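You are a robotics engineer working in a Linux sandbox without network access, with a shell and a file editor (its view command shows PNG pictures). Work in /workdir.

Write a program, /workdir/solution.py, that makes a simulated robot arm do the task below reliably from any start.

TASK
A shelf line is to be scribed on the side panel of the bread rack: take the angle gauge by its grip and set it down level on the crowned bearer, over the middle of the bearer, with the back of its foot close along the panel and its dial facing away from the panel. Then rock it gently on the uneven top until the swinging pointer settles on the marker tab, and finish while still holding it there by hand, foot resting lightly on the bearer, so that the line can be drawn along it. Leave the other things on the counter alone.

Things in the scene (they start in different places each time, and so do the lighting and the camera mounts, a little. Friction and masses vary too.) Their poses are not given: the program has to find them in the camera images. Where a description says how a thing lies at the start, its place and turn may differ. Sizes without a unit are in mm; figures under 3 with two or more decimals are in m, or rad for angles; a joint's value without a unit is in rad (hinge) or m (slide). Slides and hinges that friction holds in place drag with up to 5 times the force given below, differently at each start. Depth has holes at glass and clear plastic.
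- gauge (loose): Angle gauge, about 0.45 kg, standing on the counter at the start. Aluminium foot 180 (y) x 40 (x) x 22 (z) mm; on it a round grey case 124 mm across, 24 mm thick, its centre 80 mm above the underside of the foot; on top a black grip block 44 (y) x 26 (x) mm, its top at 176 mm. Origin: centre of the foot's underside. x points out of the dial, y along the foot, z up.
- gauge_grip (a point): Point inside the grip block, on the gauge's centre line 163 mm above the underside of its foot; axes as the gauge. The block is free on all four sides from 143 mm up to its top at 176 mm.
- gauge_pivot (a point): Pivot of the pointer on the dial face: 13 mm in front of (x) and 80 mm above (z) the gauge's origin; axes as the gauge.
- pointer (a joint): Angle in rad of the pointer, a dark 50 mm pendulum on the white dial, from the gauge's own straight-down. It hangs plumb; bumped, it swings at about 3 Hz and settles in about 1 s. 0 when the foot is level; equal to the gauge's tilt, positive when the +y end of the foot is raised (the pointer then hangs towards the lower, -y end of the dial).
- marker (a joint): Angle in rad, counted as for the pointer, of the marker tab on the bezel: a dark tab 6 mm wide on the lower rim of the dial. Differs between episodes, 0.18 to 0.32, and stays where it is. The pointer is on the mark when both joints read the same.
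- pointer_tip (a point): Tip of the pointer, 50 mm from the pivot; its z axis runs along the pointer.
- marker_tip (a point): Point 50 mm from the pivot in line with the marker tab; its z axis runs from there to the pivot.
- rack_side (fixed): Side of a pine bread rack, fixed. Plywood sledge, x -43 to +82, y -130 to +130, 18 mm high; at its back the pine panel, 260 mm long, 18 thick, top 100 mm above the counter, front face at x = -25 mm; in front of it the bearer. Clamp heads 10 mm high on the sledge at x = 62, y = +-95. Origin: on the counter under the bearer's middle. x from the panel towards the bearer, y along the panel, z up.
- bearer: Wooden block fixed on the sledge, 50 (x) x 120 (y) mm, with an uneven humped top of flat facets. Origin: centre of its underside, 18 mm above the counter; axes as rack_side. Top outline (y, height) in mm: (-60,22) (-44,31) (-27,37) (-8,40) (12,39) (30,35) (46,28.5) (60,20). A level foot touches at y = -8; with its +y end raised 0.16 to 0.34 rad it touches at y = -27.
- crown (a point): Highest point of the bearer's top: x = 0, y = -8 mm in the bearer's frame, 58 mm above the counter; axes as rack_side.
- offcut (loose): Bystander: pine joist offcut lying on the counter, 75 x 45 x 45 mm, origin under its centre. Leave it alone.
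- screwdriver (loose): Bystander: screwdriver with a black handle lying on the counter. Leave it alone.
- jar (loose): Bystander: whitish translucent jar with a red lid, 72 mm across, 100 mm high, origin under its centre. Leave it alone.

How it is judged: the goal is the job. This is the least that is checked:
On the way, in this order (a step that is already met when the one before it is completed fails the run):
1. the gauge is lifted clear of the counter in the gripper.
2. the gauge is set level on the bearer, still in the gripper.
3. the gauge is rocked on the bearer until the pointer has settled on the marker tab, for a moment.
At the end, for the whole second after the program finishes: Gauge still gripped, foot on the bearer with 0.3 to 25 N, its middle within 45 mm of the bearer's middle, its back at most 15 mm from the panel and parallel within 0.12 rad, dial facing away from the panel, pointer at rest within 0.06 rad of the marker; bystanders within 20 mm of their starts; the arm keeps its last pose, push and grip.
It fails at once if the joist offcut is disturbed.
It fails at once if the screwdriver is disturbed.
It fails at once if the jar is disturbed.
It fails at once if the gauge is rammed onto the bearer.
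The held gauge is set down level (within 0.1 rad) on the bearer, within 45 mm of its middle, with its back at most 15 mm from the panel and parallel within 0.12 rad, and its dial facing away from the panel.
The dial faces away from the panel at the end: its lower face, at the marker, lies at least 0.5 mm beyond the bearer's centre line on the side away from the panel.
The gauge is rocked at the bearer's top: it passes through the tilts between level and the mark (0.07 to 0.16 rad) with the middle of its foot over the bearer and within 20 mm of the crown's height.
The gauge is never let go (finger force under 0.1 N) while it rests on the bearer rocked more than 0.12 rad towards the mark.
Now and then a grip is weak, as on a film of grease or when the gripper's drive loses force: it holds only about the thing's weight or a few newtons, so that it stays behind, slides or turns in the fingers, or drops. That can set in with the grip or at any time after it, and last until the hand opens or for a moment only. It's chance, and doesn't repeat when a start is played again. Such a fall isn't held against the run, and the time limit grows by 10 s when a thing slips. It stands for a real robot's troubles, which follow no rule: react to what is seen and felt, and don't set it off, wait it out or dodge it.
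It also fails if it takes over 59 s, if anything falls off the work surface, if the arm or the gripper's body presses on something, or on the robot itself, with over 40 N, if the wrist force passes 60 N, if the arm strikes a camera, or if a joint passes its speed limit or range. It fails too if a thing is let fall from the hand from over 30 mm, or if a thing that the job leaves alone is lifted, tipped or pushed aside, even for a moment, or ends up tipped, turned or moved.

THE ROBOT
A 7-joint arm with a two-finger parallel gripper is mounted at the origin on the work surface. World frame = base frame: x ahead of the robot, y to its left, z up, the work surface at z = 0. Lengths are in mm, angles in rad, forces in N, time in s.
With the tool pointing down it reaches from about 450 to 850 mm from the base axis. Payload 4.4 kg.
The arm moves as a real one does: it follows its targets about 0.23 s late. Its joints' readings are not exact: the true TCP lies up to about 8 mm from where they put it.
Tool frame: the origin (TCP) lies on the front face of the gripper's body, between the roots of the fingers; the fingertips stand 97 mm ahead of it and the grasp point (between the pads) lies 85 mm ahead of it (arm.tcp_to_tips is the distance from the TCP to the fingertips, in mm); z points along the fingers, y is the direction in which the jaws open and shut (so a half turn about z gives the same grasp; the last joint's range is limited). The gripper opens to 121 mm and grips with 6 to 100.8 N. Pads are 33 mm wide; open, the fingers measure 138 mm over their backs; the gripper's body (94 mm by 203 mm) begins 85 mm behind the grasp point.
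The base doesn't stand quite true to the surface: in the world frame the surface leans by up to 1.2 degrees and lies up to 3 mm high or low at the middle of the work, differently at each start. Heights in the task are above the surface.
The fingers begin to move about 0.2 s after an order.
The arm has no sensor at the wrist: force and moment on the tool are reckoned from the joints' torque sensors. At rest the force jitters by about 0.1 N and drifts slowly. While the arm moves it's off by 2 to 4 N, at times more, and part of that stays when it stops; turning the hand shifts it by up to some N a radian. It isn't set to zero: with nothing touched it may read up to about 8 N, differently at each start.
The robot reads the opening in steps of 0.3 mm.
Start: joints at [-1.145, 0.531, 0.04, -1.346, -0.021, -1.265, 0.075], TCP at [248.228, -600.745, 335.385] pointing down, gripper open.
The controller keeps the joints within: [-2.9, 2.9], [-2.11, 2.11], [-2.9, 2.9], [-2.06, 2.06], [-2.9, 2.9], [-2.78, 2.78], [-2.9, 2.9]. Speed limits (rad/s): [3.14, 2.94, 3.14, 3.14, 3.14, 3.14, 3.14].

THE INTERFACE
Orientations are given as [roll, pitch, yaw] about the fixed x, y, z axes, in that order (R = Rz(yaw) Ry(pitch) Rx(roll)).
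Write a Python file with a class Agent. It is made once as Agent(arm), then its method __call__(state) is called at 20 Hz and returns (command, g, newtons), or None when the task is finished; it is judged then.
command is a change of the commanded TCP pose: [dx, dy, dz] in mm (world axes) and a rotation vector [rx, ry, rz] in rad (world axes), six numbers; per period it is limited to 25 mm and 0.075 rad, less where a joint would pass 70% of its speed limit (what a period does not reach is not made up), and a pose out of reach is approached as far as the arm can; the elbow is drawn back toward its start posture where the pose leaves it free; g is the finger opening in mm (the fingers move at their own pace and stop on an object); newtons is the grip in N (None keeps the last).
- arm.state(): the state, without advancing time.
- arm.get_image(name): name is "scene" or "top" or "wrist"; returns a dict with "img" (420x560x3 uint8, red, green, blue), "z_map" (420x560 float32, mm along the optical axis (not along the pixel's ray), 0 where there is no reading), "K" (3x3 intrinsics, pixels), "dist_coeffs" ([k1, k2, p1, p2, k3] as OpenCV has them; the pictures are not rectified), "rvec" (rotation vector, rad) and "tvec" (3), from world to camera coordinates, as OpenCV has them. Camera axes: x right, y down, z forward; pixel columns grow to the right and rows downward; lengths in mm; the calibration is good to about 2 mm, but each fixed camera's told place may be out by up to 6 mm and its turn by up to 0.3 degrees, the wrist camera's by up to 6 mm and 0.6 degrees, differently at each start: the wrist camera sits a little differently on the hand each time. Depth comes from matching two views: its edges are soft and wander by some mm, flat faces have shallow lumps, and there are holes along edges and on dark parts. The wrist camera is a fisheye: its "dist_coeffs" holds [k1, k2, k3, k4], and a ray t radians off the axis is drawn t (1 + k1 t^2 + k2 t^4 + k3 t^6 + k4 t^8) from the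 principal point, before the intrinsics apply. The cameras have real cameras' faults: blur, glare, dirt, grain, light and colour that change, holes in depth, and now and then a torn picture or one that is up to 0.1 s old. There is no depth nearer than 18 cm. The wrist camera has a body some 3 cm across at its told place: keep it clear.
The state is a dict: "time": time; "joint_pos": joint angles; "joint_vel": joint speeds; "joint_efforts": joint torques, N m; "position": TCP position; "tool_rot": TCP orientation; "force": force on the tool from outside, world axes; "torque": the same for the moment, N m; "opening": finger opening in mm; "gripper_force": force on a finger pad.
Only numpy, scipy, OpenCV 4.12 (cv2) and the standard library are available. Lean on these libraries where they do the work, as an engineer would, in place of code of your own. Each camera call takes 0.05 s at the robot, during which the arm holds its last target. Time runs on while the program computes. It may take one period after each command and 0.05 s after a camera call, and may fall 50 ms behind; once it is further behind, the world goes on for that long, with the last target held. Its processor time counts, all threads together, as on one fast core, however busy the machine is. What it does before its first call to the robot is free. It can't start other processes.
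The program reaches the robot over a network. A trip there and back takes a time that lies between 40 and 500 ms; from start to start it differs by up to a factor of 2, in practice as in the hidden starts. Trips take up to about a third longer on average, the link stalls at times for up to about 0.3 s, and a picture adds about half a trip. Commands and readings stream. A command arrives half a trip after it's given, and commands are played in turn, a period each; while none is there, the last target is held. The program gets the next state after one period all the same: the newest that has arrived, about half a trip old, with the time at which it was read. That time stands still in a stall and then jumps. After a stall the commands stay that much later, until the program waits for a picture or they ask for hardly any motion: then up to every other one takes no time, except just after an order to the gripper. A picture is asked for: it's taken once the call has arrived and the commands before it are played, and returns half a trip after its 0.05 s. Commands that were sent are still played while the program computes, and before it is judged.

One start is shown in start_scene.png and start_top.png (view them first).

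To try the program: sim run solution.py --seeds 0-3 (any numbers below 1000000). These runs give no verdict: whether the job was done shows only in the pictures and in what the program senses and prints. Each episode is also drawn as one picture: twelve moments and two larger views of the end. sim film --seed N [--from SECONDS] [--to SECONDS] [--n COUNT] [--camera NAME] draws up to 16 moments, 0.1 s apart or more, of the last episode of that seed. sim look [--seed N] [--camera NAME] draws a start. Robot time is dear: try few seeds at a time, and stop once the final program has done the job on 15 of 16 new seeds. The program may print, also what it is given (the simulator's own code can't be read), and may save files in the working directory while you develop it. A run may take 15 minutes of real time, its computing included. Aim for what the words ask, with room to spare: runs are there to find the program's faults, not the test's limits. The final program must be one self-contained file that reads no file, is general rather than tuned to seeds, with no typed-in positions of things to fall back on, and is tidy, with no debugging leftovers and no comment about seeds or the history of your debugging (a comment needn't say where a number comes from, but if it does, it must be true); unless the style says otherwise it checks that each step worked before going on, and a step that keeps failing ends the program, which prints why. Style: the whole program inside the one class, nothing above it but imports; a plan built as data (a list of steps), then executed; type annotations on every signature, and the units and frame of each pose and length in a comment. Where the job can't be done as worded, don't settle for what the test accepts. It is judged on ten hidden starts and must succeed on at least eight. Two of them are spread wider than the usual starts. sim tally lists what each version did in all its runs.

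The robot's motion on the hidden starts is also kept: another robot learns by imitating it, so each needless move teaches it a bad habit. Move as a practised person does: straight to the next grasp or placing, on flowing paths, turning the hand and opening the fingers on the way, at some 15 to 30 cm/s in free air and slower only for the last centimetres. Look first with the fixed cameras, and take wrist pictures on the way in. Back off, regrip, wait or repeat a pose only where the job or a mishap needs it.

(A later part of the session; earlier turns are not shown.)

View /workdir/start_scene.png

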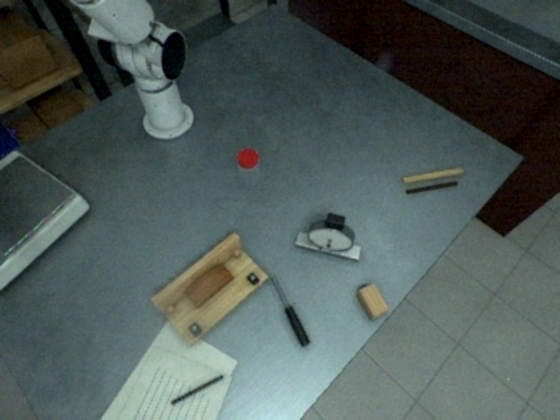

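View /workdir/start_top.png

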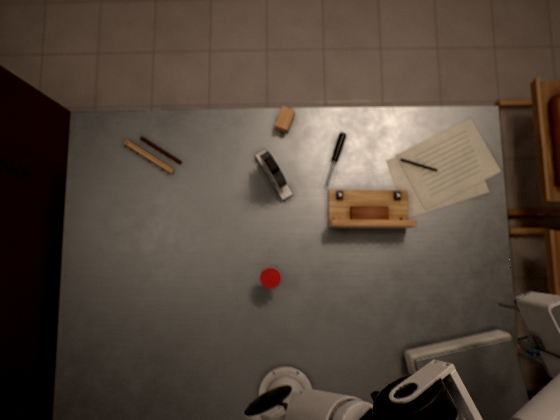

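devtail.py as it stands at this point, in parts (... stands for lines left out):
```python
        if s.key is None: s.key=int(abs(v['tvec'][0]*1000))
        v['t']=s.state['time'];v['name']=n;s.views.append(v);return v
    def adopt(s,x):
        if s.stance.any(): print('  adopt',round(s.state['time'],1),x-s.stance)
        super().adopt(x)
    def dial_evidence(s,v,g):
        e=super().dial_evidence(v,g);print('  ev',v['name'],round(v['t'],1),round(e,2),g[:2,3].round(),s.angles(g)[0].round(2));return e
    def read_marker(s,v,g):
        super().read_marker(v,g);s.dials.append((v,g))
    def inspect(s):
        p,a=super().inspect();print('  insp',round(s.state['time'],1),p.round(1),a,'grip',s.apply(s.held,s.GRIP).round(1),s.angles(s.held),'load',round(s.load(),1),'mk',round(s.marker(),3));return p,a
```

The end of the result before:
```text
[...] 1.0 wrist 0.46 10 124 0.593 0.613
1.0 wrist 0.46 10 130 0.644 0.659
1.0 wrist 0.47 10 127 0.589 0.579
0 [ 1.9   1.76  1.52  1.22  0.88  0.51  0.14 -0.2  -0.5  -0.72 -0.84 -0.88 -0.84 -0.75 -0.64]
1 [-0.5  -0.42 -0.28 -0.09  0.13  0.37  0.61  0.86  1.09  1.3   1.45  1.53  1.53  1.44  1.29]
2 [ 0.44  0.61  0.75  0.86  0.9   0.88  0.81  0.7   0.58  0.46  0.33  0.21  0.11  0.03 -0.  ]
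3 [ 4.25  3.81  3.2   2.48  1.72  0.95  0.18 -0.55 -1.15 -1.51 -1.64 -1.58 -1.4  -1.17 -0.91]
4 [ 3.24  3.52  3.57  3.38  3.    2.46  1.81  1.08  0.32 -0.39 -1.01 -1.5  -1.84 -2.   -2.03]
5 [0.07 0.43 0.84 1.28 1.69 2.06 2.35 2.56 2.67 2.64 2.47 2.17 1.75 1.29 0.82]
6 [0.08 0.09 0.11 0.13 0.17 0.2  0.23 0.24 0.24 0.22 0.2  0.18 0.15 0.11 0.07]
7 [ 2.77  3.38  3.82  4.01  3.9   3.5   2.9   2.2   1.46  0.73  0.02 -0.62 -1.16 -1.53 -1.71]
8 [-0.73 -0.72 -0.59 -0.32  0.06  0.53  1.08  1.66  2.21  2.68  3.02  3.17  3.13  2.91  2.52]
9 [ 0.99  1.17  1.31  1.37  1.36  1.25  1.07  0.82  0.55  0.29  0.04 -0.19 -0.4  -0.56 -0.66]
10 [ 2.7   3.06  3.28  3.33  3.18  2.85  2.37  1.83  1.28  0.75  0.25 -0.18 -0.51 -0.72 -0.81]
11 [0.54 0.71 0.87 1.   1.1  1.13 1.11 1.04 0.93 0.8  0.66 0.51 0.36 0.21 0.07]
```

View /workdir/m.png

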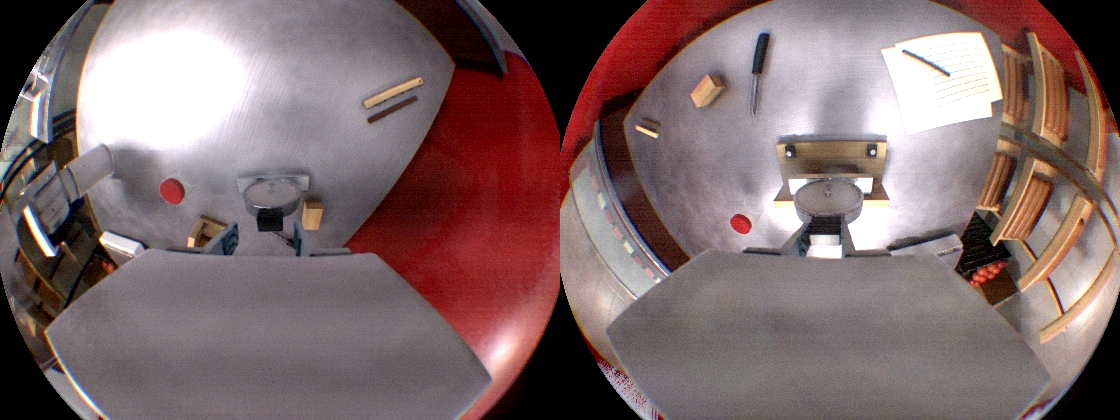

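```bash
cd /workdir; python3 - <<'E'
t=open('solution.py').read()
def between(a,b,new):
    global t
    i=t.index(a);j=t.index(b,i);t=t[:i]+new+t[j:]
def rep(a,b):
    global t
    assert t.count(a)==1,a
    t=t.replace(a,b)
between('    class Lost(Mishap)','    def load(self)','''    class Lost(Mishap):
        """The gauge is not in the hand and must be looked for."""

    PERIOD = 0.05                         # s
    SPEED = 280.0                         # mm/s in free air
    TURN_RADIUS = 230.0                   # mm of travel that take as long as a turn of 1 rad
    BLEND = np.hanning(13)[1:-1] / 6      # weights that round a path's corners, starts and stops
    TCP_HEIGHT = 85.0                     # mm, hand frame z of the TCP
    WRIST_HEIGHT = 364.0                  # mm, hand frame z of the wrist joint
    CAMERA = np.array([82, -25, 200.0])   # mm, hand frame: the wrist camera
    CAMERA_PITCH = 0.253                  # rad of its axis towards the fingers
    SHOULDER = np.array([0, 0, 287.0])    # mm, world frame
    EASY_SPAN = (540.0, 875.0)            # mm from shoulder to wrist, clear of the elbow's limits

    OPEN = 80.0                           # mm between the fingers
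    BLOCK = 44.0                          # mm, width of the grip block between the fingers
    GRIP_FORCE = 70.0                     # N
    GRIP = np.array([0, 0, 162.0])        # mm, gauge frame: where the grasp point goes
    LEAN = 0.4                            # rad of the hand to the dial's side, for a view of the dial
    CARRY_HEIGHT = 130.0                  # mm, counter frame z of the foot: above jar and panel
    SEAT = np.array([1.0, 1.0, 58.0])     # mm, rack frame: middle of the level foot, 6 mm off the panel
    LIGHT_LOAD = (5.5, 8.5)               # N of the foot on the bearer
    BEARER_Y = np.array([-60, -44, -27, -8, 12, 30, 46, 60.0])  # mm, rack frame: top outline
    BEARER_Z = np.array([40, 49, 55, 58, 57, 53, 46.5, 38.0])   # mm, rack frame
    MARKS = np.linspace(0.18, 0.32, 29)   # rad, the angles the marker may have

    def __init__(self, arm: Any) -> None:
        self.arm = arm
        self.state: dict = {}
        self.fresh = True                 # whether the state is newer than the one before it
        self.opening = self.OPEN          # mm, as ordered
        self.holding = False
        self.was_weak = False             # whether the grip was weak at the last picture of the gauge
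        self.stance = np.zeros(6)         # as commanded
        self.trail = np.zeros((len(self.BLEND), 6))  # the latest stances before blending
        self.counter = np.eye(4)          # pose in the world frame
        self.rack = np.eye(4)             # pose in the counter frame
        self.gauge = np.eye(4)            # pose in the counter frame, as last seen
        self.stand = np.eye(4)            # pose in the counter frame at which the gauge was first seen
        self.held = np.eye(4)             # pose of the gauge in the hand frame
        self.tcp = self.pose((0, 0, self.TCP_HEIGHT), (np.pi, 0, 0))  # pose in the hand frame
        self.others = np.zeros((0, 3))    # mm, counter frame: points on all things but the gauge
        self.lean = self.LEAN             # rad of the hand about the gauge's y axis
        self.unloaded = 0.0               # N, upward force reading with the gauge hanging free
        self.dial_votes = 0.0             # for the dial being on the +x face of self.gauge
        self.mark_votes = np.zeros(len(self.MARKS))
        self.rays: dict = {}              # per camera: each pixel's ray with z = 1, camera frame
        # After a mishap the plan goes on at the step's "retry", or at "find again" if the gauge is lost.
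        self.plan = [
            {"name": "find", "run": self.find, "then": "reach", "retry": "find"},
            {"name": "reach", "run": self.reach, "then": "grip", "retry": "find again"},
            {"name": "grip", "run": self.grip, "then": "lift", "retry": "find again"},
            {"name": "lift", "run": self.lift, "then": "carry", "retry": "lift"},
            {"name": "carry", "run": self.carry, "then": "set down", "retry": "carry"},
            {"name": "set down", "run": self.set_down, "then": "rock", "retry": "set down"},
            {"name": "rock", "run": self.rock, "then": None, "retry": "set down"},
            {"name": "find again", "run": self.find_again, "then": "stand up", "retry": "find again"},
            {"name": "stand up", "run": self.stand_up, "then": "reach", "retry": "stand up"},
        ]
        self.commands = self.execute()

    def __call__(self, state: dict) -> Optional[tuple]:
        self.fresh = state["time"] != self.state.get("time")
        self.state = state
        command = next(self.commands, None)
        return None if command is None else (command, self.opening, self.GRIP_FORCE)

    def execute(self) -> Iterator:
        """Runs the plan; a step that fails for the fourth time ends the program."""
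        steps = {step["name"]: step for step in self.plan}
        failures = dict.fromkeys(steps, 0)
        name = self.plan[0]["name"]
        while name:
            try:
                yield from steps[name]["run"]()
                name = steps[name]["then"]
            except self.Mishap as mishap:
                print(f"{self.state['time']:.1f} s, step '{name}': {mishap}")
                failures[name] += 1
                if failures[name] == 4:
                    print(f"Giving up: step '{name}' keeps failing.")
                    return
                yield from self.steer(self.stance)
                name = "find again" if isinstance(mishap, self.Lost) else steps[name]["retry"]

    # ---------------------------------------------------------------- steps

    def find(self) -> Iterator:
        """Locates counter, gauge and rack with the fixed cameras."""
        views = [self.look(name) for name in ("scene", "top")]
        counters = np.array([self.counter @ view["surface"] for view in views])  # poses, world frame
        self.counter = self.pose(counters[:, :3, 3].mean(axis=0),
                                 Rotation.from_matrix(counters[:, :3, :3]).mean().as_rotvec())
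        self.adopt(self.sensed())
        points = self.merge(views)
        self.gauge = self.stand = self.find_gauge(points)
        self.others = points[self.gauge_distance(self.apply(inv(self.gauge), points)) > 25]
        self.rack = self.find_rack(self.others)
        # With nothing to go by, try first the side that needs less turning of the wrist.
        self.dial_votes = 0.1 * self.gauge[:2, 0] @ self.gauge[:2, 3] / norm(self.gauge[:2, 3])
        for view in views:
            self.vote_dial(view, *self.refit(self.gauge_distance, self.gauge, view["points"]))
        yield from self.steer(self.stance)

    def reach(self) -> Iterator:
        """Brings the open hand above the grip block, its camera on the dial's side."""
        glance = self.dial_votes < 0.6    # if in doubt about the side, look on the way
        for _ in range(4):
            self.lean = self.choose_lean()
            goal = self.stance_of(self.grasp(self.gauge, self.lean) @ self.pose((0, 0, 60)), unwind=True)
            arrived = yield from self.glide(self.route(goal), self.SPEED, self.face_in_view if glance else None)
            glance = False
            if arrived:
                yield from self.settle(25)
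            view = self.look("wrist")
            gauge, support = self.refit(self.gauge_distance, self.gauge, view["points"], range(6))
            if arrived and support < 400:
                raise self.Mishap("the wrist camera does not see the gauge")
            if self.vote_dial(view, gauge, support) and arrived:
                self.gauge = self.trued(gauge)
                self.read_marker(view, gauge)
                return
        raise self.Mishap("the dial's side of the gauge is not made out")

    def grip(self) -> Iterator:
        """Moves in along the fingers and closes them on the grip block."""
        yield from self.glide([self.stance_of(self.grasp(self.gauge, self.lean))], 120)
        yield from self.settle(3)
        self.opening = 0.0
        yield from self.steer(self.stance)
        view = self.look("wrist")         # while the fingers start
        self.read_marker(view, self.fit(self.gauge_distance, self.gauge, view["points"], range(6))[0])
        yield from self.close()

    def lift(self) -> Iterator:
        """Lifts the gauge clear of the other things; if the grip weakens, puts it back and grips anew."""
        spot = self.gauge                 # pose, counter frame
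        lifted = np.r_[self.stance[:2], self.CARRY_HEIGHT + self.GRIP[2], self.stance[3:]]
        on_counter = spot[2, 3] < 14
        if not (yield from self.glide([lifted], 200, self.weak if on_counter else None)):
            yield from self.steer(self.stance)
            self.inspect(spot)
            yield from self.lower(spot)
            yield from self.regrip()
            raise self.Mishap("the grip went weak; the gauge was put back and gripped anew")

    def carry(self) -> Iterator:
        """Takes the gauge across and brings it down in front of the panel."""
        over, low = (self.stance_of(self.rack @ self.pose(place) @ inv(self.held), unwind=True)
                     for place in ((28, 0, self.CARRY_HEIGHT), (22, 0, 92)))  # mm, rack frame
        yield from self.glide(self.route(over), self.SPEED)
        yield from self.glide([low], 120)
        yield from self.settle(10)
        self.inspect()

    def set_down(self) -> Iterator:
        """Sets the gauge level on the bearer, and grips anew there if it has slid in the fingers."""
        yield from self.lower()
        place, angles = self.inspect()
        self.check_seat(place, angles)
        if abs(angles[1]) > 0.06:
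            raise self.Mishap("the gauge is not level on the bearer")
        if self.weak() or norm(self.apply(self.held, self.GRIP)[::2]) > 8:
            yield from self.regrip()
            self.inspect()
            raise self.Mishap("the grip was poor; the gauge was gripped anew on the bearer")

    def rock(self) -> Iterator:
        """Rolls the foot over the bearer to the marker's angle and holds it while the pointer settles."""
        tilt = self.angles(inv(self.rack) @ self.gauge)[1]  # rad; the pointer hangs plumb and reads the same
        for _ in range(3):
            yield from self.roll(tilt, self.marker())
            yield from self.rest(1.0)
            place, angles = self.inspect()
            self.check_seat(place, angles)
            tilt = angles[1]
            if abs(tilt - self.marker()) < 0.018:
                print(f"Holding at {tilt:.3f} rad, marker at {self.marker():.3f} rad, "
                      f"{self.load():.1f} N on the bearer.")
                return
        raise self.Mishap("the gauge does not stay at the marker's angle")

    def find_again(self) -> Iterator:
        """Draws the open hand back and finds the gauge, however it lies, as what is new on the counter."""
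        yield from self.release(self.OPEN)
        clear = np.r_[self.stance[:2], min(self.stance[2] + 70, 320), self.stance[3:]]
        yield from self.glide([clear], 200)
        yield from self.settle(5)
        views = [self.look(name) for name in ("scene", "top", "wrist")]
        points = self.merge(views)
        points = points[self.rack_distance(self.apply(inv(self.rack), points)) > 8]
        points = points[np.isinf(cKDTree(self.others).query(points, distance_upper_bound=12)[0])]
        self.gauge = self.trued(self.find_fallen(points))
        self.dial_votes = 0.1 * self.gauge[:3, 0] @ self.pose_of(self.stance)[:3, 0]
        for view in views:
            self.vote_dial(view, *self.refit(self.gauge_distance, self.gauge, view["points"], (0, 1, 2)))

    def stand_up(self) -> Iterator:
        """If the gauge has toppled, takes it by its block and stands it on a free spot of the counter."""
        if not self.holding:
            if self.gauge[2, 2] > 0.85:
                return
            yield from self.take_toppled()
        spot = self.free_spot()
        above = self.stance_of(self.pose((0, 0, self.CARRY_HEIGHT)) @ spot @ inv(self.held), unwind=True)
        yield from self.glide([np.r_[self.stance[:2], above[2], self.stance[3:]]], 200)
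        yield from self.glide([*self.route(above), above - (0, 0, self.CARRY_HEIGHT - 35, 0, 0, 0)], self.SPEED)
        yield from self.settle(10)
        self.inspect(spot)
        yield from self.lower(spot)
        yield from self.release(self.OPEN)
        yield from self.glide([self.stance + (0, 0, 60, 0, 0, 0)], 200)
        self.gauge = spot

    # ---------------------------------------------------------------- handling

    def close(self) -> Iterator:
        """Closes the fingers and checks that they have the block firmly."""
        self.opening = 0.0
        for _ in range(30):
            yield from self.steer(self.stance)
            if not self.weak() and abs(self.state["opening"] - self.BLOCK) < 3:
                self.holding = True
                self.held = inv(self.pose_of(self.stance)) @ self.gauge
                return
        raise self.Lost(f"no firm grip: {self.state['gripper_force']:.0f} N at {self.state['opening']:.0f} mm")

    def release(self, opening: float) -> Iterator:
        """Opens the fingers to `opening` mm."""
        self.holding = False
        self.opening = opening
        for _ in range(40):
            yield from self.steer(self.stance)
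            if self.state["opening"] > opening - 8:
                return
        raise self.Lost("the fingers do not open")

    def regrip(self) -> Iterator:
        """Lets go of the standing gauge and takes it again."""
        yield from self.release(self.OPEN)
        gauge, support = self.refit(self.gauge_distance, self.gauge, self.look("wrist")["points"], range(6))
        if support < 800:
            raise self.Lost("the gauge did not stay standing")
        self.gauge = self.trued(gauge)
        yield from self.grip()

    def take_toppled(self) -> Iterator:
        """Grips the block of a gauge that lies on a face, the hand leaning towards the gauge's top."""
        if abs(self.gauge[2, 1]) > 0.6:
            raise self.Lost("the gauge lies on its edge, where its block cannot be gripped")
        if self.gauge[2, 0] < 0:
            self.swap_faces()
        hand = self.stance_of(self.grasp(self.gauge, 0), unwind=True)
        hand[2] = max(hand[2], 25)        # mm, counter frame z: keeps the fingertips off the counter
        for lean in sorted((0.95, 1.1, 0.8, 1.25), key=lambda lean: self.strain(self.grasp(self.gauge, lean))):
            goal = np.r_[hand[:5], min(hand[5] + lean, 0.2)]
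            things = self.apply(inv(self.pose_of(goal)), self.others)  # mm, hand frame
            hits = ((self.box_distance(things, (0, 0, 135), (47, 102, 50)) < 6)
                    | (self.box_distance(things, (0, 0, 37), (17, 50, 49)) < 3))
            if hits.sum() < 5:
                break
        else:
            raise self.Lost("the toppled gauge lies too near other things to be gripped")
        near = self.stance_of(self.pose_of(goal) @ self.pose((0, 0, 50)), unwind=True)
        near[3] = goal[3]
        yield from self.glide([*self.route(np.r_[near[:2], max(near[2], 200), near[3:]]), near], self.SPEED)
        yield from self.settle(10)
        self.gauge, support = self.fit(self.gauge_distance, self.gauge, self.look("wrist")["points"], range(6))
        if support < 400:
            raise self.Lost("the wrist camera does not see the toppled gauge")
        goal[:3] = np.maximum(self.apply(self.gauge, self.GRIP), (-np.inf, -np.inf, 25))
        yield from self.glide([goal], 80)
        yield from self.settle(4)
        yield from self.close()

    def free_spot(self) -> np.ndarray:
        """A pose on the counter (counter frame) for the held gauge, in easy reach and clear of other things."""
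        things = cKDTree(self.others[:, :2])
        ring = 70 * np.array([(x, y) for x in (0, -1, 1) for y in (0, -1, 1)])  # mm, counter frame
        spots = [self.pose((*place, 0), (0, 0, yaw))
                 for pose in (self.gauge, self.stand) for place in pose[:2, 3] + ring
                 for yaw in np.arange(12) * np.pi / 6]

        def cost(spot: np.ndarray) -> float:
            foot = self.apply(spot, [(0, y, 0) for y in (-75, -25, 25, 75)])[:, :2]  # mm, counter frame
            hand = spot @ inv(self.held)
            way = self.stance_of(hand, unwind=True) - self.stance
            return (things.query_ball_point(foot, 60, return_length=True).sum() + self.strain(hand)
                    + (norm(way[:2]) + self.TURN_RADIUS * abs(way[3])) / 50)

        return min(spots, key=cost)

    def lower(self, spot: Optional[np.ndarray] = None) -> Iterator:
        """Lowers the level gauge until it is felt to rest on the bearer, or on a spot (pose, counter frame)."""
        def upset() -> bool:
            return self.weak() != self.was_weak or self.load() > 10

        hover = np.array([0, 0, 3.0])     # mm, in the frame of the gauge once it rests
        for _ in range(4):
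            self.unloaded = self.state["force"][2]
            seat = self.rack @ self.pose(self.SEAT) if spot is None else spot
            if (yield from self.glide([self.stance_of(seat @ self.pose(hover) @ inv(self.held))], 80, upset)):
                yield from self.settle(2.5, upset)
            self.adopt(self.stance)
            place, angles = self.inspect(spot)
            if np.all(np.abs(place - hover) < (3, 5, 4)) and np.abs(angles).max() < 0.03:
                break
        else:
            raise self.Mishap("the gauge does not come level over its place")
        readings = []
        for _ in range(90):
            if len(readings) < 5:         # the arm lags, so these are all read in the air
                readings.append(self.state["force"][2])
                self.unloaded = float(np.mean(readings))
            elif self.load() > 3:
                break
            yield from self.steer(self.stance - (0, 0, 0.15 * self.fresh, 0, 0, 0))
        else:
            self.inspect(spot)
            raise self.Mishap("nothing is felt under the foot")
        yield from self.steer(self.stance + (0, 0, 0.7, 0, 0, 0))  # mm that the arm lags behind
        if spot is None and not self.weak():
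            yield from self.rest(0.4)

    def weak(self) -> bool:
        """Whether the pads press with far less than the ordered force."""
        return self.state["gripper_force"] < 0.7 * self.GRIP_FORCE

''')
rep('''        if np.any(np.abs(place - self.SEAT - (0, 0, 2)) > (5.5, 15, 7))''','''        if np.any(np.abs(place - (1, 0, 2)) > (5.5, 15, 7))''')
rep("place (mm) and angles (rad) in the rack frame.","place (mm) and angles (rad), taken from its level seat in the rack's axes.")
between('    def route(','    def blend(','''    def route(self, goal: np.ndarray) -> np.ndarray:
        """Stances on the straight way to a goal, bowed outward where it would fold the elbow."""
        way = np.linspace(self.trail[-1], goal, 13)
        least = min(self.EASY_SPAN[0], self.span(self.pose_of(way[0])), self.span(self.pose_of(goal)))
        for stance in way[1:-1]:
            while self.span(self.pose_of(stance)) < least:
                stance[:2] *= 1.005
        return way[1:]

    def glide(self, way: Sequence, speed: float, until: Optional[Callable[[], bool]] = None) -> Generator:
        """Passes through stances at `speed` mm/s; the next glide or settle blends on without a stop.
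        Returns False if `until` cut it short."""
        way = np.vstack([self.trail[-1], way])
        legs = np.diff(way, axis=0)
        lengths = np.maximum(norm(legs[:, :3], axis=1), norm(legs[:, 3:], axis=1) * self.TURN_RADIUS)  # mm
        times = np.cumsum([0, *lengths]) / speed
        for time in np.linspace(0, times[-1], int(times[-1] / self.PERIOD) + 2)[1:]:
            yield from self.blend(np.array([np.interp(time, times, axis) for axis in way.T]))
            if until and until():
                return False
        return True

    def settle(self, tolerance: float, until: Optional[Callable[[], bool]] = None) -> Iterator:
        """Ends a glide within `tolerance` mm of its goal, making up what the controller left out."""
        goal = self.trail[-1].copy()
        for _ in range(3):
            still = 0
            for _ in range(60):
                error = self.sensed() - goal
                sent = np.allclose(self.stance, goal, rtol=0)
                if (until and until()) or (sent and max(norm(error[:3]), 150 * norm(error[3:])) < tolerance):
                    return
                yield from self.blend(goal)
                still = still + self.fresh if sent and norm((self.sensed() - goal - error)[:3]) < 0.3 else 0
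                if still > 8:
                    break
            self.adopt(self.sensed())
            yield from self.glide([goal], 80, until)
        raise self.Mishap("the arm does not reach its goal")

''')
between('    CAMERA = np.array([82, -25, 200.0])  # mm, hand frame: the wrist camera\n    CAMERA_PITCH = 0.253                 #','    def look(','')
between('    def inspect(','    def fit_surface(','''    def merge(self, views: list) -> np.ndarray:
        """Puts each view's surface at z = 0. Returns all points (mm, counter frame) of things on the counter."""
        for view in views:
            view["points"] = self.apply(inv(view["surface"]), view["points"])
            view["pose"] = inv(view["surface"]) @ view["pose"]
        points = np.vstack([view["points"] for view in views])
        off_hand = self.box_distance(self.apply(inv(self.pose_of(self.stance)), points), (0, 0, 90), (50, 102, 102)) > 12
        return points[off_hand & (points[:, 2] < 240) & (norm(points[:, :2], axis=1) > 220)]

    def inspect(self, spot: Optional[np.ndarray] = None) -> tuple:
        """Measures held gauge and rack in one wrist picture, so that the camera's errors cancel. Returns
        the gauge's place (mm) and its yaw, tilt and lean (rad) from its level seat on the bearer, or from
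        a spot on the counter (pose, counter frame), whose height it corrects."""
        slips = [self.pose(self.GRIP - (0, 0, drop), (0, swing, 0)) @ self.pose(-self.GRIP)  # gauge frame
                 for drop in (0, 8, 16, 24) for swing in np.linspace(-0.32, 0.32, 9)]
        for _ in range(3):
            view = self.look("wrist")
            points = view["points"]
            off_rack = points[self.rack_distance(self.apply(inv(self.rack), points)) > 5]
            guess = self.search(self.gauge_distance, [view["hand"] @ self.held @ slip for slip in slips], off_rack)
            gauge, support = self.fit(self.gauge_distance, guess, off_rack, range(6))
            if support < 800:
                continue
            self.gauge, self.held, self.was_weak = gauge, inv(view["hand"]) @ gauge, self.weak()
            if spot is None:
                flat = inv(view["surface"]) @ self.rack
                guess = view["surface"] @ self.pose((*flat[:2, 3], 0), (0, 0, self.angles(flat)[0]))
                off_gauge = points[self.gauge_distance(self.apply(inv(gauge), points)) > 5]
                rack, support = self.refit(self.rack_distance, guess, off_gauge)
                if support < 400:
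                    continue
                self.rack = rack
                self.read_marker(view, gauge)
            else:
                spot[2, 3] -= (inv(view["surface"]) @ spot)[2, 3]
            offset = inv(self.rack @ self.pose(self.SEAT) if spot is None else spot) @ gauge
            return offset[:3, 3], self.angles(offset)
        raise self.Mishap("the wrist camera does not see the held gauge and its place")

''')
between('    def fit_standing(','    def best_fit(','''    def search(self, distance: Callable, poses: list, points: np.ndarray) -> np.ndarray:
        """The pose of a shape, among those given in the points' frame, that suits the points (mm) best."""
        points = points[distance(self.apply(inv(poses[len(poses) // 2]), points)) < 50]
        points = points[::len(points) // 250 + 1]
        gaps = np.abs(distance(np.vstack([self.apply(inv(pose), points) for pose in poses])))
        return poses[np.minimum(gaps, 8).reshape(len(poses), len(points)).sum(axis=1).argmin()]

    def refit(self, distance: Callable, pose: np.ndarray, points: np.ndarray, free: Sequence = (0, 1, 5)) -> tuple:
        """As fit, from a pose that may be out by as much as two cameras disagree."""
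        shifts = [self.pose((x, y, 0)) for x in range(-25, 26, 5) for y in range(-20, 21, 10)]  # mm, own frame
        return self.fit(distance, self.search(distance, [pose @ shift for shift in shifts], points), points, free)

    def patches(self, points: np.ndarray) -> list:
        """Splits points (mm, counter frame) into the patches that they form seen from above."""
        row, column = ((points[:, :2] + 1000) / 8).astype(int).T
        grid = np.zeros((250, 250), np.uint8)
        grid[row, column] = 1
        labels = cv2.connectedComponents(cv2.dilate(grid, np.ones((2, 2), np.uint8)))[1][row, column]
        return [points[labels == label] for label in np.flatnonzero(np.bincount(labels) > 30)]

    def strips(self, points: np.ndarray) -> Iterator:
        """For each patch of the points (mm, counter frame): its width and length (mm) and a pose
        on the counter (counter frame) under its middle, y along it."""
        for patch in self.patches(points):
            flat = patch[:, :2].astype(np.float32)
            dx, dy, x, y = cv2.fitLine(flat, cv2.DIST_HUBER, 0, 0.01, 0.01).ravel()
            yield *sorted(cv2.minAreaRect(flat)[1]), self.pose((x, y, 0), (0, 0, np.arctan2(-dx, dy)))

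    def find_gauge(self, points: np.ndarray) -> np.ndarray:
        """Pose of the gauge, counter frame, but for a half turn: it is the only small thing this tall."""
        fits = [self.refit(self.gauge_distance, pose, points)
                for _, length, pose in self.strips(points[points[:, 2] > 112]) if length < 180]
        return self.best_fit(fits, 250, "gauge")

    def find_rack(self, points: np.ndarray) -> np.ndarray:
        """Pose of the rack, counter frame, found by the long top edge of its panel."""
        edge = points[(points[:, 2] > 75) & (points[:, 2] < 112)]
        fits = [self.fit(self.rack_distance, pose @ self.pose(turn=(0, 0, turn)) @ self.pose((34, 0, 0)),
                         points, gates=(30, 15, 8))
                for width, length, pose in self.strips(edge) if width < 150 < length < 420 for turn in (0, np.pi)]
        return self.best_fit(fits, 1000, "rack")

    def find_fallen(self, points: np.ndarray) -> np.ndarray:
        """Pose of the gauge, counter frame, in any attitude: the largest patch of the points is its flat shape."""
        patch = max(self.patches(points), key=len, default=None)
        if patch is None:
            raise self.Mishap("the gauge is not found")
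        middle = patch.mean(axis=0)       # mm, counter frame
        axes = np.linalg.eigh(np.cov(patch.T))[1]
        slab = self.pose(middle, Rotation.from_matrix(axes * np.linalg.det(axes)).as_rotvec())
        fits = []
        for turn in np.arange(8) * np.pi / 4:
            guesses = [slab @ self.pose(turn=(turn, 0, 0)) @ self.pose((x, 0, -z))  # mm, gauge frame
                       for x in (-10, 0, 10) for z in (65, 85, 105, 125)]
            guess = self.search(self.gauge_distance, guesses, patch)
            fits.append(self.fit(self.gauge_distance, guess, patch, range(6), (40, 15, 7)))
        return self.best_fit(fits, 250, "gauge")

''')
between('    def dial_evidence(','    # ---------------------------------------------------------------- geometry','''    def vote_dial(self, view: dict, gauge: np.ndarray, support: float) -> bool:
        """Adds a picture's vote on the face it shows of the fitted gauge (pose, counter frame): the dial has a
        dark pointer down its middle. Returns whether the dial still counts as being on the +x face."""
        sight = self.apply(inv(gauge), view["pose"][:3, 3]) - (0, 0, 60)  # mm, gauge frame
        side = np.sign(sight[0])
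        if support > 150:
            y, z = np.meshgrid(np.arange(-24.0, 25), np.arange(42.0, 62))  # mm, gauge frame
            across = self.sample(view, gauge, 14 * side, y, z).mean(axis=0)
            flank = min(across[:10].mean(), across[-10:].mean())
            contrast = (flank - np.convolve(across[18:-18], np.ones(5) / 5, "valid").min()) / (flank + 15)
            clearness = np.clip(((abs(sight[0]) - 14) / norm(sight) - 0.06) / 0.2, 0, 1)
            self.dial_votes += side * clearness * np.clip((contrast - 0.09) / 0.05, -1, 4)
        if self.dial_votes >= 0:
            return True
        self.swap_faces()
        return False

    def swap_faces(self) -> None:
        """Calls the gauge's other face +x."""
        self.gauge = self.gauge @ self.pose(turn=(0, 0, np.pi))
        self.dial_votes = -self.dial_votes

    def read_marker(self, view: dict, gauge: np.ndarray) -> None:
        """Adds a picture's votes for the marker's angle: how much darker a tab's width of the rim is there
        than the rim on either side. The gauge's pose is in the counter frame."""
        angle, radius = np.meshgrid(np.linspace(0.04, 0.46, 85), np.arange(53.0, 60))  # rad, mm from the pivot
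        rim = self.sample(view, gauge, 15, -radius * np.sin(angle), 80 - radius * np.cos(angle)).mean(axis=0)
        tab = np.r_[np.ones(18) / 36, -np.ones(21) / 21, np.ones(18) / 36]
        self.mark_votes += np.convolve(np.log(rim + 10), tab, "valid")

    def marker(self) -> float:
        """The marker's angle, rad: the mean of the best-voted ones."""
        return float(self.MARKS @ softmax(self.mark_votes / 0.08))

''')
rep('''    def pose_of(self''','''    def trued(self, gauge: np.ndarray) -> np.ndarray:
        """A gauge's pose (counter frame), turned plumb about its block if it is off only by a camera's error."""
        if gauge[2, 2] < np.cos(0.035):
            return gauge
        return self.pose(self.apply(gauge, self.GRIP) - self.GRIP, (0, 0, self.angles(gauge)[0]))

    def pose_of(self''')
rep("Callable, Iterator","Callable, Generator, Iterator")
rep("from scipy.spatial.transform import Rotation\n","from scipy.spatial import cKDTree\nfrom scipy.spatial.transform import Rotation\nfrom scipy.special import softmax\n")
t=t.replace("self.release(self.OPEN)","self.release()")
rep('''def release(self, opening: float) -> Iterator:
        """Opens the fingers to `opening` mm."""
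        self.holding = False
        self.opening = opening''','''def release(self) -> Iterator:
        """Opens the fingers."""
        self.holding = False
        self.opening = self.OPEN''')
rep("> opening - 8:","> self.OPEN - 8:")
open('solution.py','w').write(t)

t=open('devtail.py').read()
between("    def dial_evidence","    def read_marker","""    def vote_dial(s,v,g,n):
        e=super().vote_dial(v,g,n);print('  vote',v['name'],round(v['t'],1),e,round(s.dial_votes,2),g[:3,3].round(),s.angles(g).round(2),round(n));return e
""")
rep("def inspect(s):\n        p,a=super().inspect()","def inspect(s,spot=None):\n        p,a=super().inspect(spot)")
rep("if s.stance.any():","if s.stance.any() and (x!=s.stance).any():")
open('devtail.py','w').write(t)
E
./dev.sh 8; ./dev.sh 10; ./dev.sh 12-15
```

```text
seed 8: ran (19.42 s, 0.14 s of it while the program computed)
  peaks : {'wrist_N': 9.47, 'joint_speed': 0.18}
      vote scene 0.0 False 0.09 [571. 152.   0.] [-2.58  0.    0.  ] 657
      vote top 0.0 True 0.52 [561. 151.   0.] [0.57 0.   0.  ] 445
      vote wrist 2.4 True 1.52 [555. 155.  -1.] [0.59 0.01 0.01] 1341
      vote wrist 4.4 True 5.52 [559. 150.   1.] [ 0.59 -0.    0.  ] 2666
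      insp 9.0 [33.3 -0.3 37.1] [ 0.008 -0.002 -0.001] grip [ 0.5  1.4 -0.3] [-0.001 -0.003 -0.389] load -3.1 mk 0.301
      insp 10.4 [ 1.3 -0.7  4.3] [-0.002  0.    -0.003] grip [ 0.5  1.2 -0.4] [-0.002 -0.001 -0.39 ] load 1.2 mk 0.299
      insp 13.7 [ 0.6 -1.  -0.2] [ 0.001 -0.    -0.002] grip [ 0.5  1.4 -0.2] [-0.002 -0.002 -0.389] load 9.1 mk 0.299
      insp 17.9 [ 0.2 -2.9  4.6] [-0.001  0.296 -0.001] grip [ 0.4  1.3 -0.2] [-0.002 -0.004 -0.389] load 7.4 mk 0.296
    Holding at 0.296 rad, marker at 0.296 rad, 7.4 N on the bearer.
    key 332145 lean 0.4 q4 -1.73 -1.16 q7 0.48 min grip 69.97310042381287
seed 8 drawn, picture: /workdir/pics/film_29_8.png
1 run

seed 10: ran (17.13 s, 0.09 s of it while the program computed)
  peaks : {'wrist_N': 8.55, 'joint_speed': 0.18}
      vote scene 0.0 False 0.19 [511. 115.   0.] [-2.25  0.    0.  ] 734
      vote top 0.0 True 0.47 [506. 111.   0.] [0.86 0.   0.  ] 471
      vote wrist 2.1 True 1.47 [499. 113.   0.] [0.89 0.01 0.  ] 1457
      vote wrist 3.9 True 5.47 [500. 105.  -2.] [0.9  0.01 0.  ] 2534
      insp 8.4 [27.9 12.1 40.2] [-0.008  0.006  0.004] grip [ 0.3  3.5 -0.2] [ 0.001  0.008 -0.388] load 0.1 mk 0.213
      insp 9.8 [ 1.7 -1.5  4.3] [ 0.001 -0.    -0.002] grip [ 0.3  3.2 -0.1] [ 0.003  0.007 -0.389] load -0.1 mk 0.208
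      insp 12.2 [ 0.7 -1.2 -0.9] [ 0.001 -0.001 -0.   ] grip [ 0.4  3.2 -0.1] [ 0.003  0.007 -0.387] load 11.1 mk 0.205
      insp 15.6 [ 1.  -2.3  1.4] [-0.001  0.202 -0.   ] grip [ 0.2  3.4 -0.1] [ 0.001  0.005 -0.389] load 8.8 mk 0.206
    Holding at 0.202 rad, marker at 0.206 rad, 8.8 N on the bearer.
    key 376848 lean 0.4 q4 -1.79 -0.95 q7 0.42 min grip 69.9858820438385
seed 10 drawn, picture: /workdir/pics/film_30_10.png
1 run

seed 12: ran (16.65 s, 0.12 s of it while the program computed)
  peaks : {'wrist_N': 7.33, 'joint_speed': 0.14}
      vote scene 0.0 True 4.08 [564. -68.   0.] [-0.77  0.    0.  ] 1555
      vote top 0.0 True 3.93 [562. -60.   0.] [-0.75  0.    0.  ] 485
      vote wrist 3.2 True 7.93 [561. -71.   6.] [-0.76 -0.01  0.  ] 2656
      insp 7.7 [21.1  4.2 33. ] [ 0.002 -0.003 -0.001] grip [ 0.4  0.3 -0.4] [-0.003  0.    -0.39 ] load -6.6 mk 0.278
      insp 8.9 [ 1.4 -0.6  4.5] [ 0.001  0.001 -0.003] grip [ 0.4  0.4 -0.5] [-0.001  0.001 -0.39 ] load 1.4 mk 0.277
      insp 11.2 [ 0.6 -1.2 -0.6] [-0.002 -0.001 -0.   ] grip [ 0.5 -0.  -0.5] [-0.003  0.    -0.387] load 10.9 mk 0.275
      insp 15.2 [ 0.9 -1.4  4.2] [ 0.001  0.276 -0.001] grip [ 0.3  0.3 -0.4] [ 0.     0.001 -0.387] load 7.7 mk 0.274
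    Holding at 0.276 rad, marker at 0.274 rad, 7.7 N on the bearer.
    key 388179 lean 0.4 q4 -1.62 -1.29 q7 0.68 min grip 69.97566819190979
seed 13: ran (24.32 s, 0.12 s of it while the program computed)
  peaks : {'wrist_N': 9.89, 'joint_speed': 0.47}
      vote scene 0.0 False 0.91 [ 469. -138.    0.] [-0.65  0.    0.  ] 1606
      vote top 0.0 True 0.91 [ 476. -132.    0.] [2.47 0.   0.  ] 352
      vote wrist 4.0 True 4.91 [ 468. -134.    2.] [ 2.48  0.   -0.02] 1873
      insp 9.6 [20.9  6.7 33.8] [ 0.005  0.007 -0.017] grip [-0.  -3.8 -0.4] [ 0.005 -0.002 -0.112] load -2.2 mk 0.21
      insp 10.9 [1.5 0.1 4.2] [ 0.001  0.003 -0.004] grip [-0.1 -4.2 -0.4] [ 0.007  0.001 -0.114] load 0.3 mk 0.214
      insp 16.2 [ 0.5 -0.2 -0.4] [-0.004 -0.     0.001] grip [ 0.1 -4.  -0.3] [ 0.003 -0.001 -0.109] load 13.8 mk 0.216
    16.2 s, step 'set down': the load on the bearer does not steady (13.8 N)
      insp 17.0 [ 0.7 -0.9  1.6] [-0.004 -0.    -0.003] grip [-0.  -4.  -0.4] [ 0.002 -0.001 -0.112] load -16.4 mk 0.217
      insp 19.2 [ 1.1 -0.1 -0.4] [-0.003  0.001 -0.005] grip [-0.1 -4.1 -0.4] [ 0.001  0.    -0.112] load 10.5 mk 0.219
      insp 22.8 [ 1.5 -1.2  2.5] [ 0.001  0.214 -0.004] grip [-0.  -3.8 -0.4] [ 0.003 -0.004 -0.111] load 10.4 mk 0.218
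    Holding at 0.214 rad, marker at 0.218 rad, 10.4 N on the bearer.
    key 389625 lean 0.1 q4 -2.02 -1.35 q7 2.6 min grip 69.95856285095215
seed 14: ran (19.65 s, 0.12 s of it while the program computed)
  peaks : {'wrist_N': 9.16, 'joint_speed': 0.54}
      vote scene 0.0 False 0.9 [ 470. -279.    0.] [-0.81  0.    0.  ] 1436
      vote top 0.0 True 2.66 [ 468. -278.    0.] [2.32 0.   0.  ] 520
      vote wrist 3.8 True 6.66 [ 465. -285.   -3.] [ 2.32  0.01 -0.01] 2001
      insp 8.9 [30.4  7.9 43.8] [ 0.001  0.008 -0.012] grip [ 0.5 -1.7 -0.4] [ 0.001  0.01  -0.153] load -6.5 mk 0.24
      insp 10.3 [ 1.6 -0.1  4.4] [-0.004  0.001 -0.003] grip [ 0.4 -1.8 -0.4] [-0.001  0.011 -0.154] load 0.5 mk 0.236
      insp 12.5 [ 0.9 -0.  -0.1] [-0.002  0.002 -0.002] grip [ 0.5 -1.8 -0.3] [ 0.002  0.012 -0.153] load 11.0 mk 0.237
      insp 18.2 [ 0.8 -1.3  3.4] [-0.005  0.234  0.   ] grip [ 0.5 -1.8 -0.3] [ 0.     0.011 -0.152] load 10.0 mk 0.237
    Holding at 0.234 rad, marker at 0.237 rad, 10.0 N on the bearer.
    key 388551 lean 0.15 q4 -1.96 -1.35 q7 2.68 min grip 67.9421317577362
seed 15: ran (29.71 s, 0.15 s of it while the program computed)
  peaks : {'wrist_N': 7.38, 'joint_speed': 0.56}
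      vote scene 0.0 False 0.9 [ 659. -186.    0.] [-0.38  0.    0.  ] 1728
      vote top 0.0 True 3.36 [ 660. -187.    0.] [2.76 0.   0.  ] 575
      vote wrist 4.3 True 4.71 [ 652. -196.    3.] [ 2.77  0.01 -0.  ] 2663
      WEAK 6.31 29.8 43.754 [ 653. -195.  169.]
      insp 6.3 [ 0.2  6.4 -0.2] [-0.006  0.01   0.001] grip [ 0.7  4.7 -0.7] [-0.     0.011 -0.397] load 4.1 mk 0.297
      insp 7.5 [-0.3  1.3 -0.3] [-0.005  0.009  0.002] grip [ 2.7  4.8 -4.8] [-0.     0.022 -0.395] load -2.7 mk 0.297
      insp 12.3 [-0.5  2.  -0.3] [-0.003  0.01  -0.001] grip [-3.4  4.6  7.2] [ 0.002  0.022 -0.396] load 2.7 mk 0.297
    12.3 s, step 'lift': nothing is felt under the foot
      insp 12.7 [ 0.1 -0.  -0.3] [-0.001 -0.003  0.   ] grip [-3.6  5.1  7.8] [ 0.     0.019 -0.396] load 2.8 mk 0.297
      insp 13.4 [ 0.3 -0.1 -0.3] [-0.    -0.002  0.001] grip [-3.   4.9  5.9] [ 0.001  0.018 -0.392] load -5.3 mk 0.297
      weak over 14.59 15.7 44.087999999999994 [ 655. -190.  157.]
    16.4 s, step 'lift': the grip went weak; the gauge was put back and gripped anew
      insp 20.3 [20.3 10.3 36.7] [ 0.009  0.012 -0.008] grip [ 0.3  5.  -0.4] [ 0.     0.011 -0.393] load -0.4 mk 0.302
      insp 21.6 [ 0.9 -0.9  4.7] [-0.002  0.    -0.002] grip [ 0.3  4.8 -0.5] [ 0.001  0.011 -0.394] load -0.2 mk 0.301
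      insp 24.0 [ 0.4 -1.  -0.2] [-0.004 -0.002 -0.002] grip [ 0.2  4.9 -0.4] [-0.001  0.01  -0.394] load 9.3 mk 0.299
      insp 28.1 [ 0.7 -2.   5. ] [-0.005  0.298  0.002] grip [ 0.3  4.7 -0.3] [-0.001  0.009 -0.39 ] load 9.0 mk 0.298
    Holding at 0.298 rad, marker at 0.298 rad, 9.0 N on the bearer.
    key 400403 lean 0.4 q4 -1.92 -0.99 q7 2.8 min grip 15.678942203521729
seed 12 drawn, picture: /workdir/pics/film_34_12.png
seed 13 drawn, picture: /workdir/pics/film_34_13.png
seed 14 drawn, picture: /workdir/pics/film_34_14.png
seed 15 drawn, picture: /workdir/pics/film_34_15.png
4 run
```

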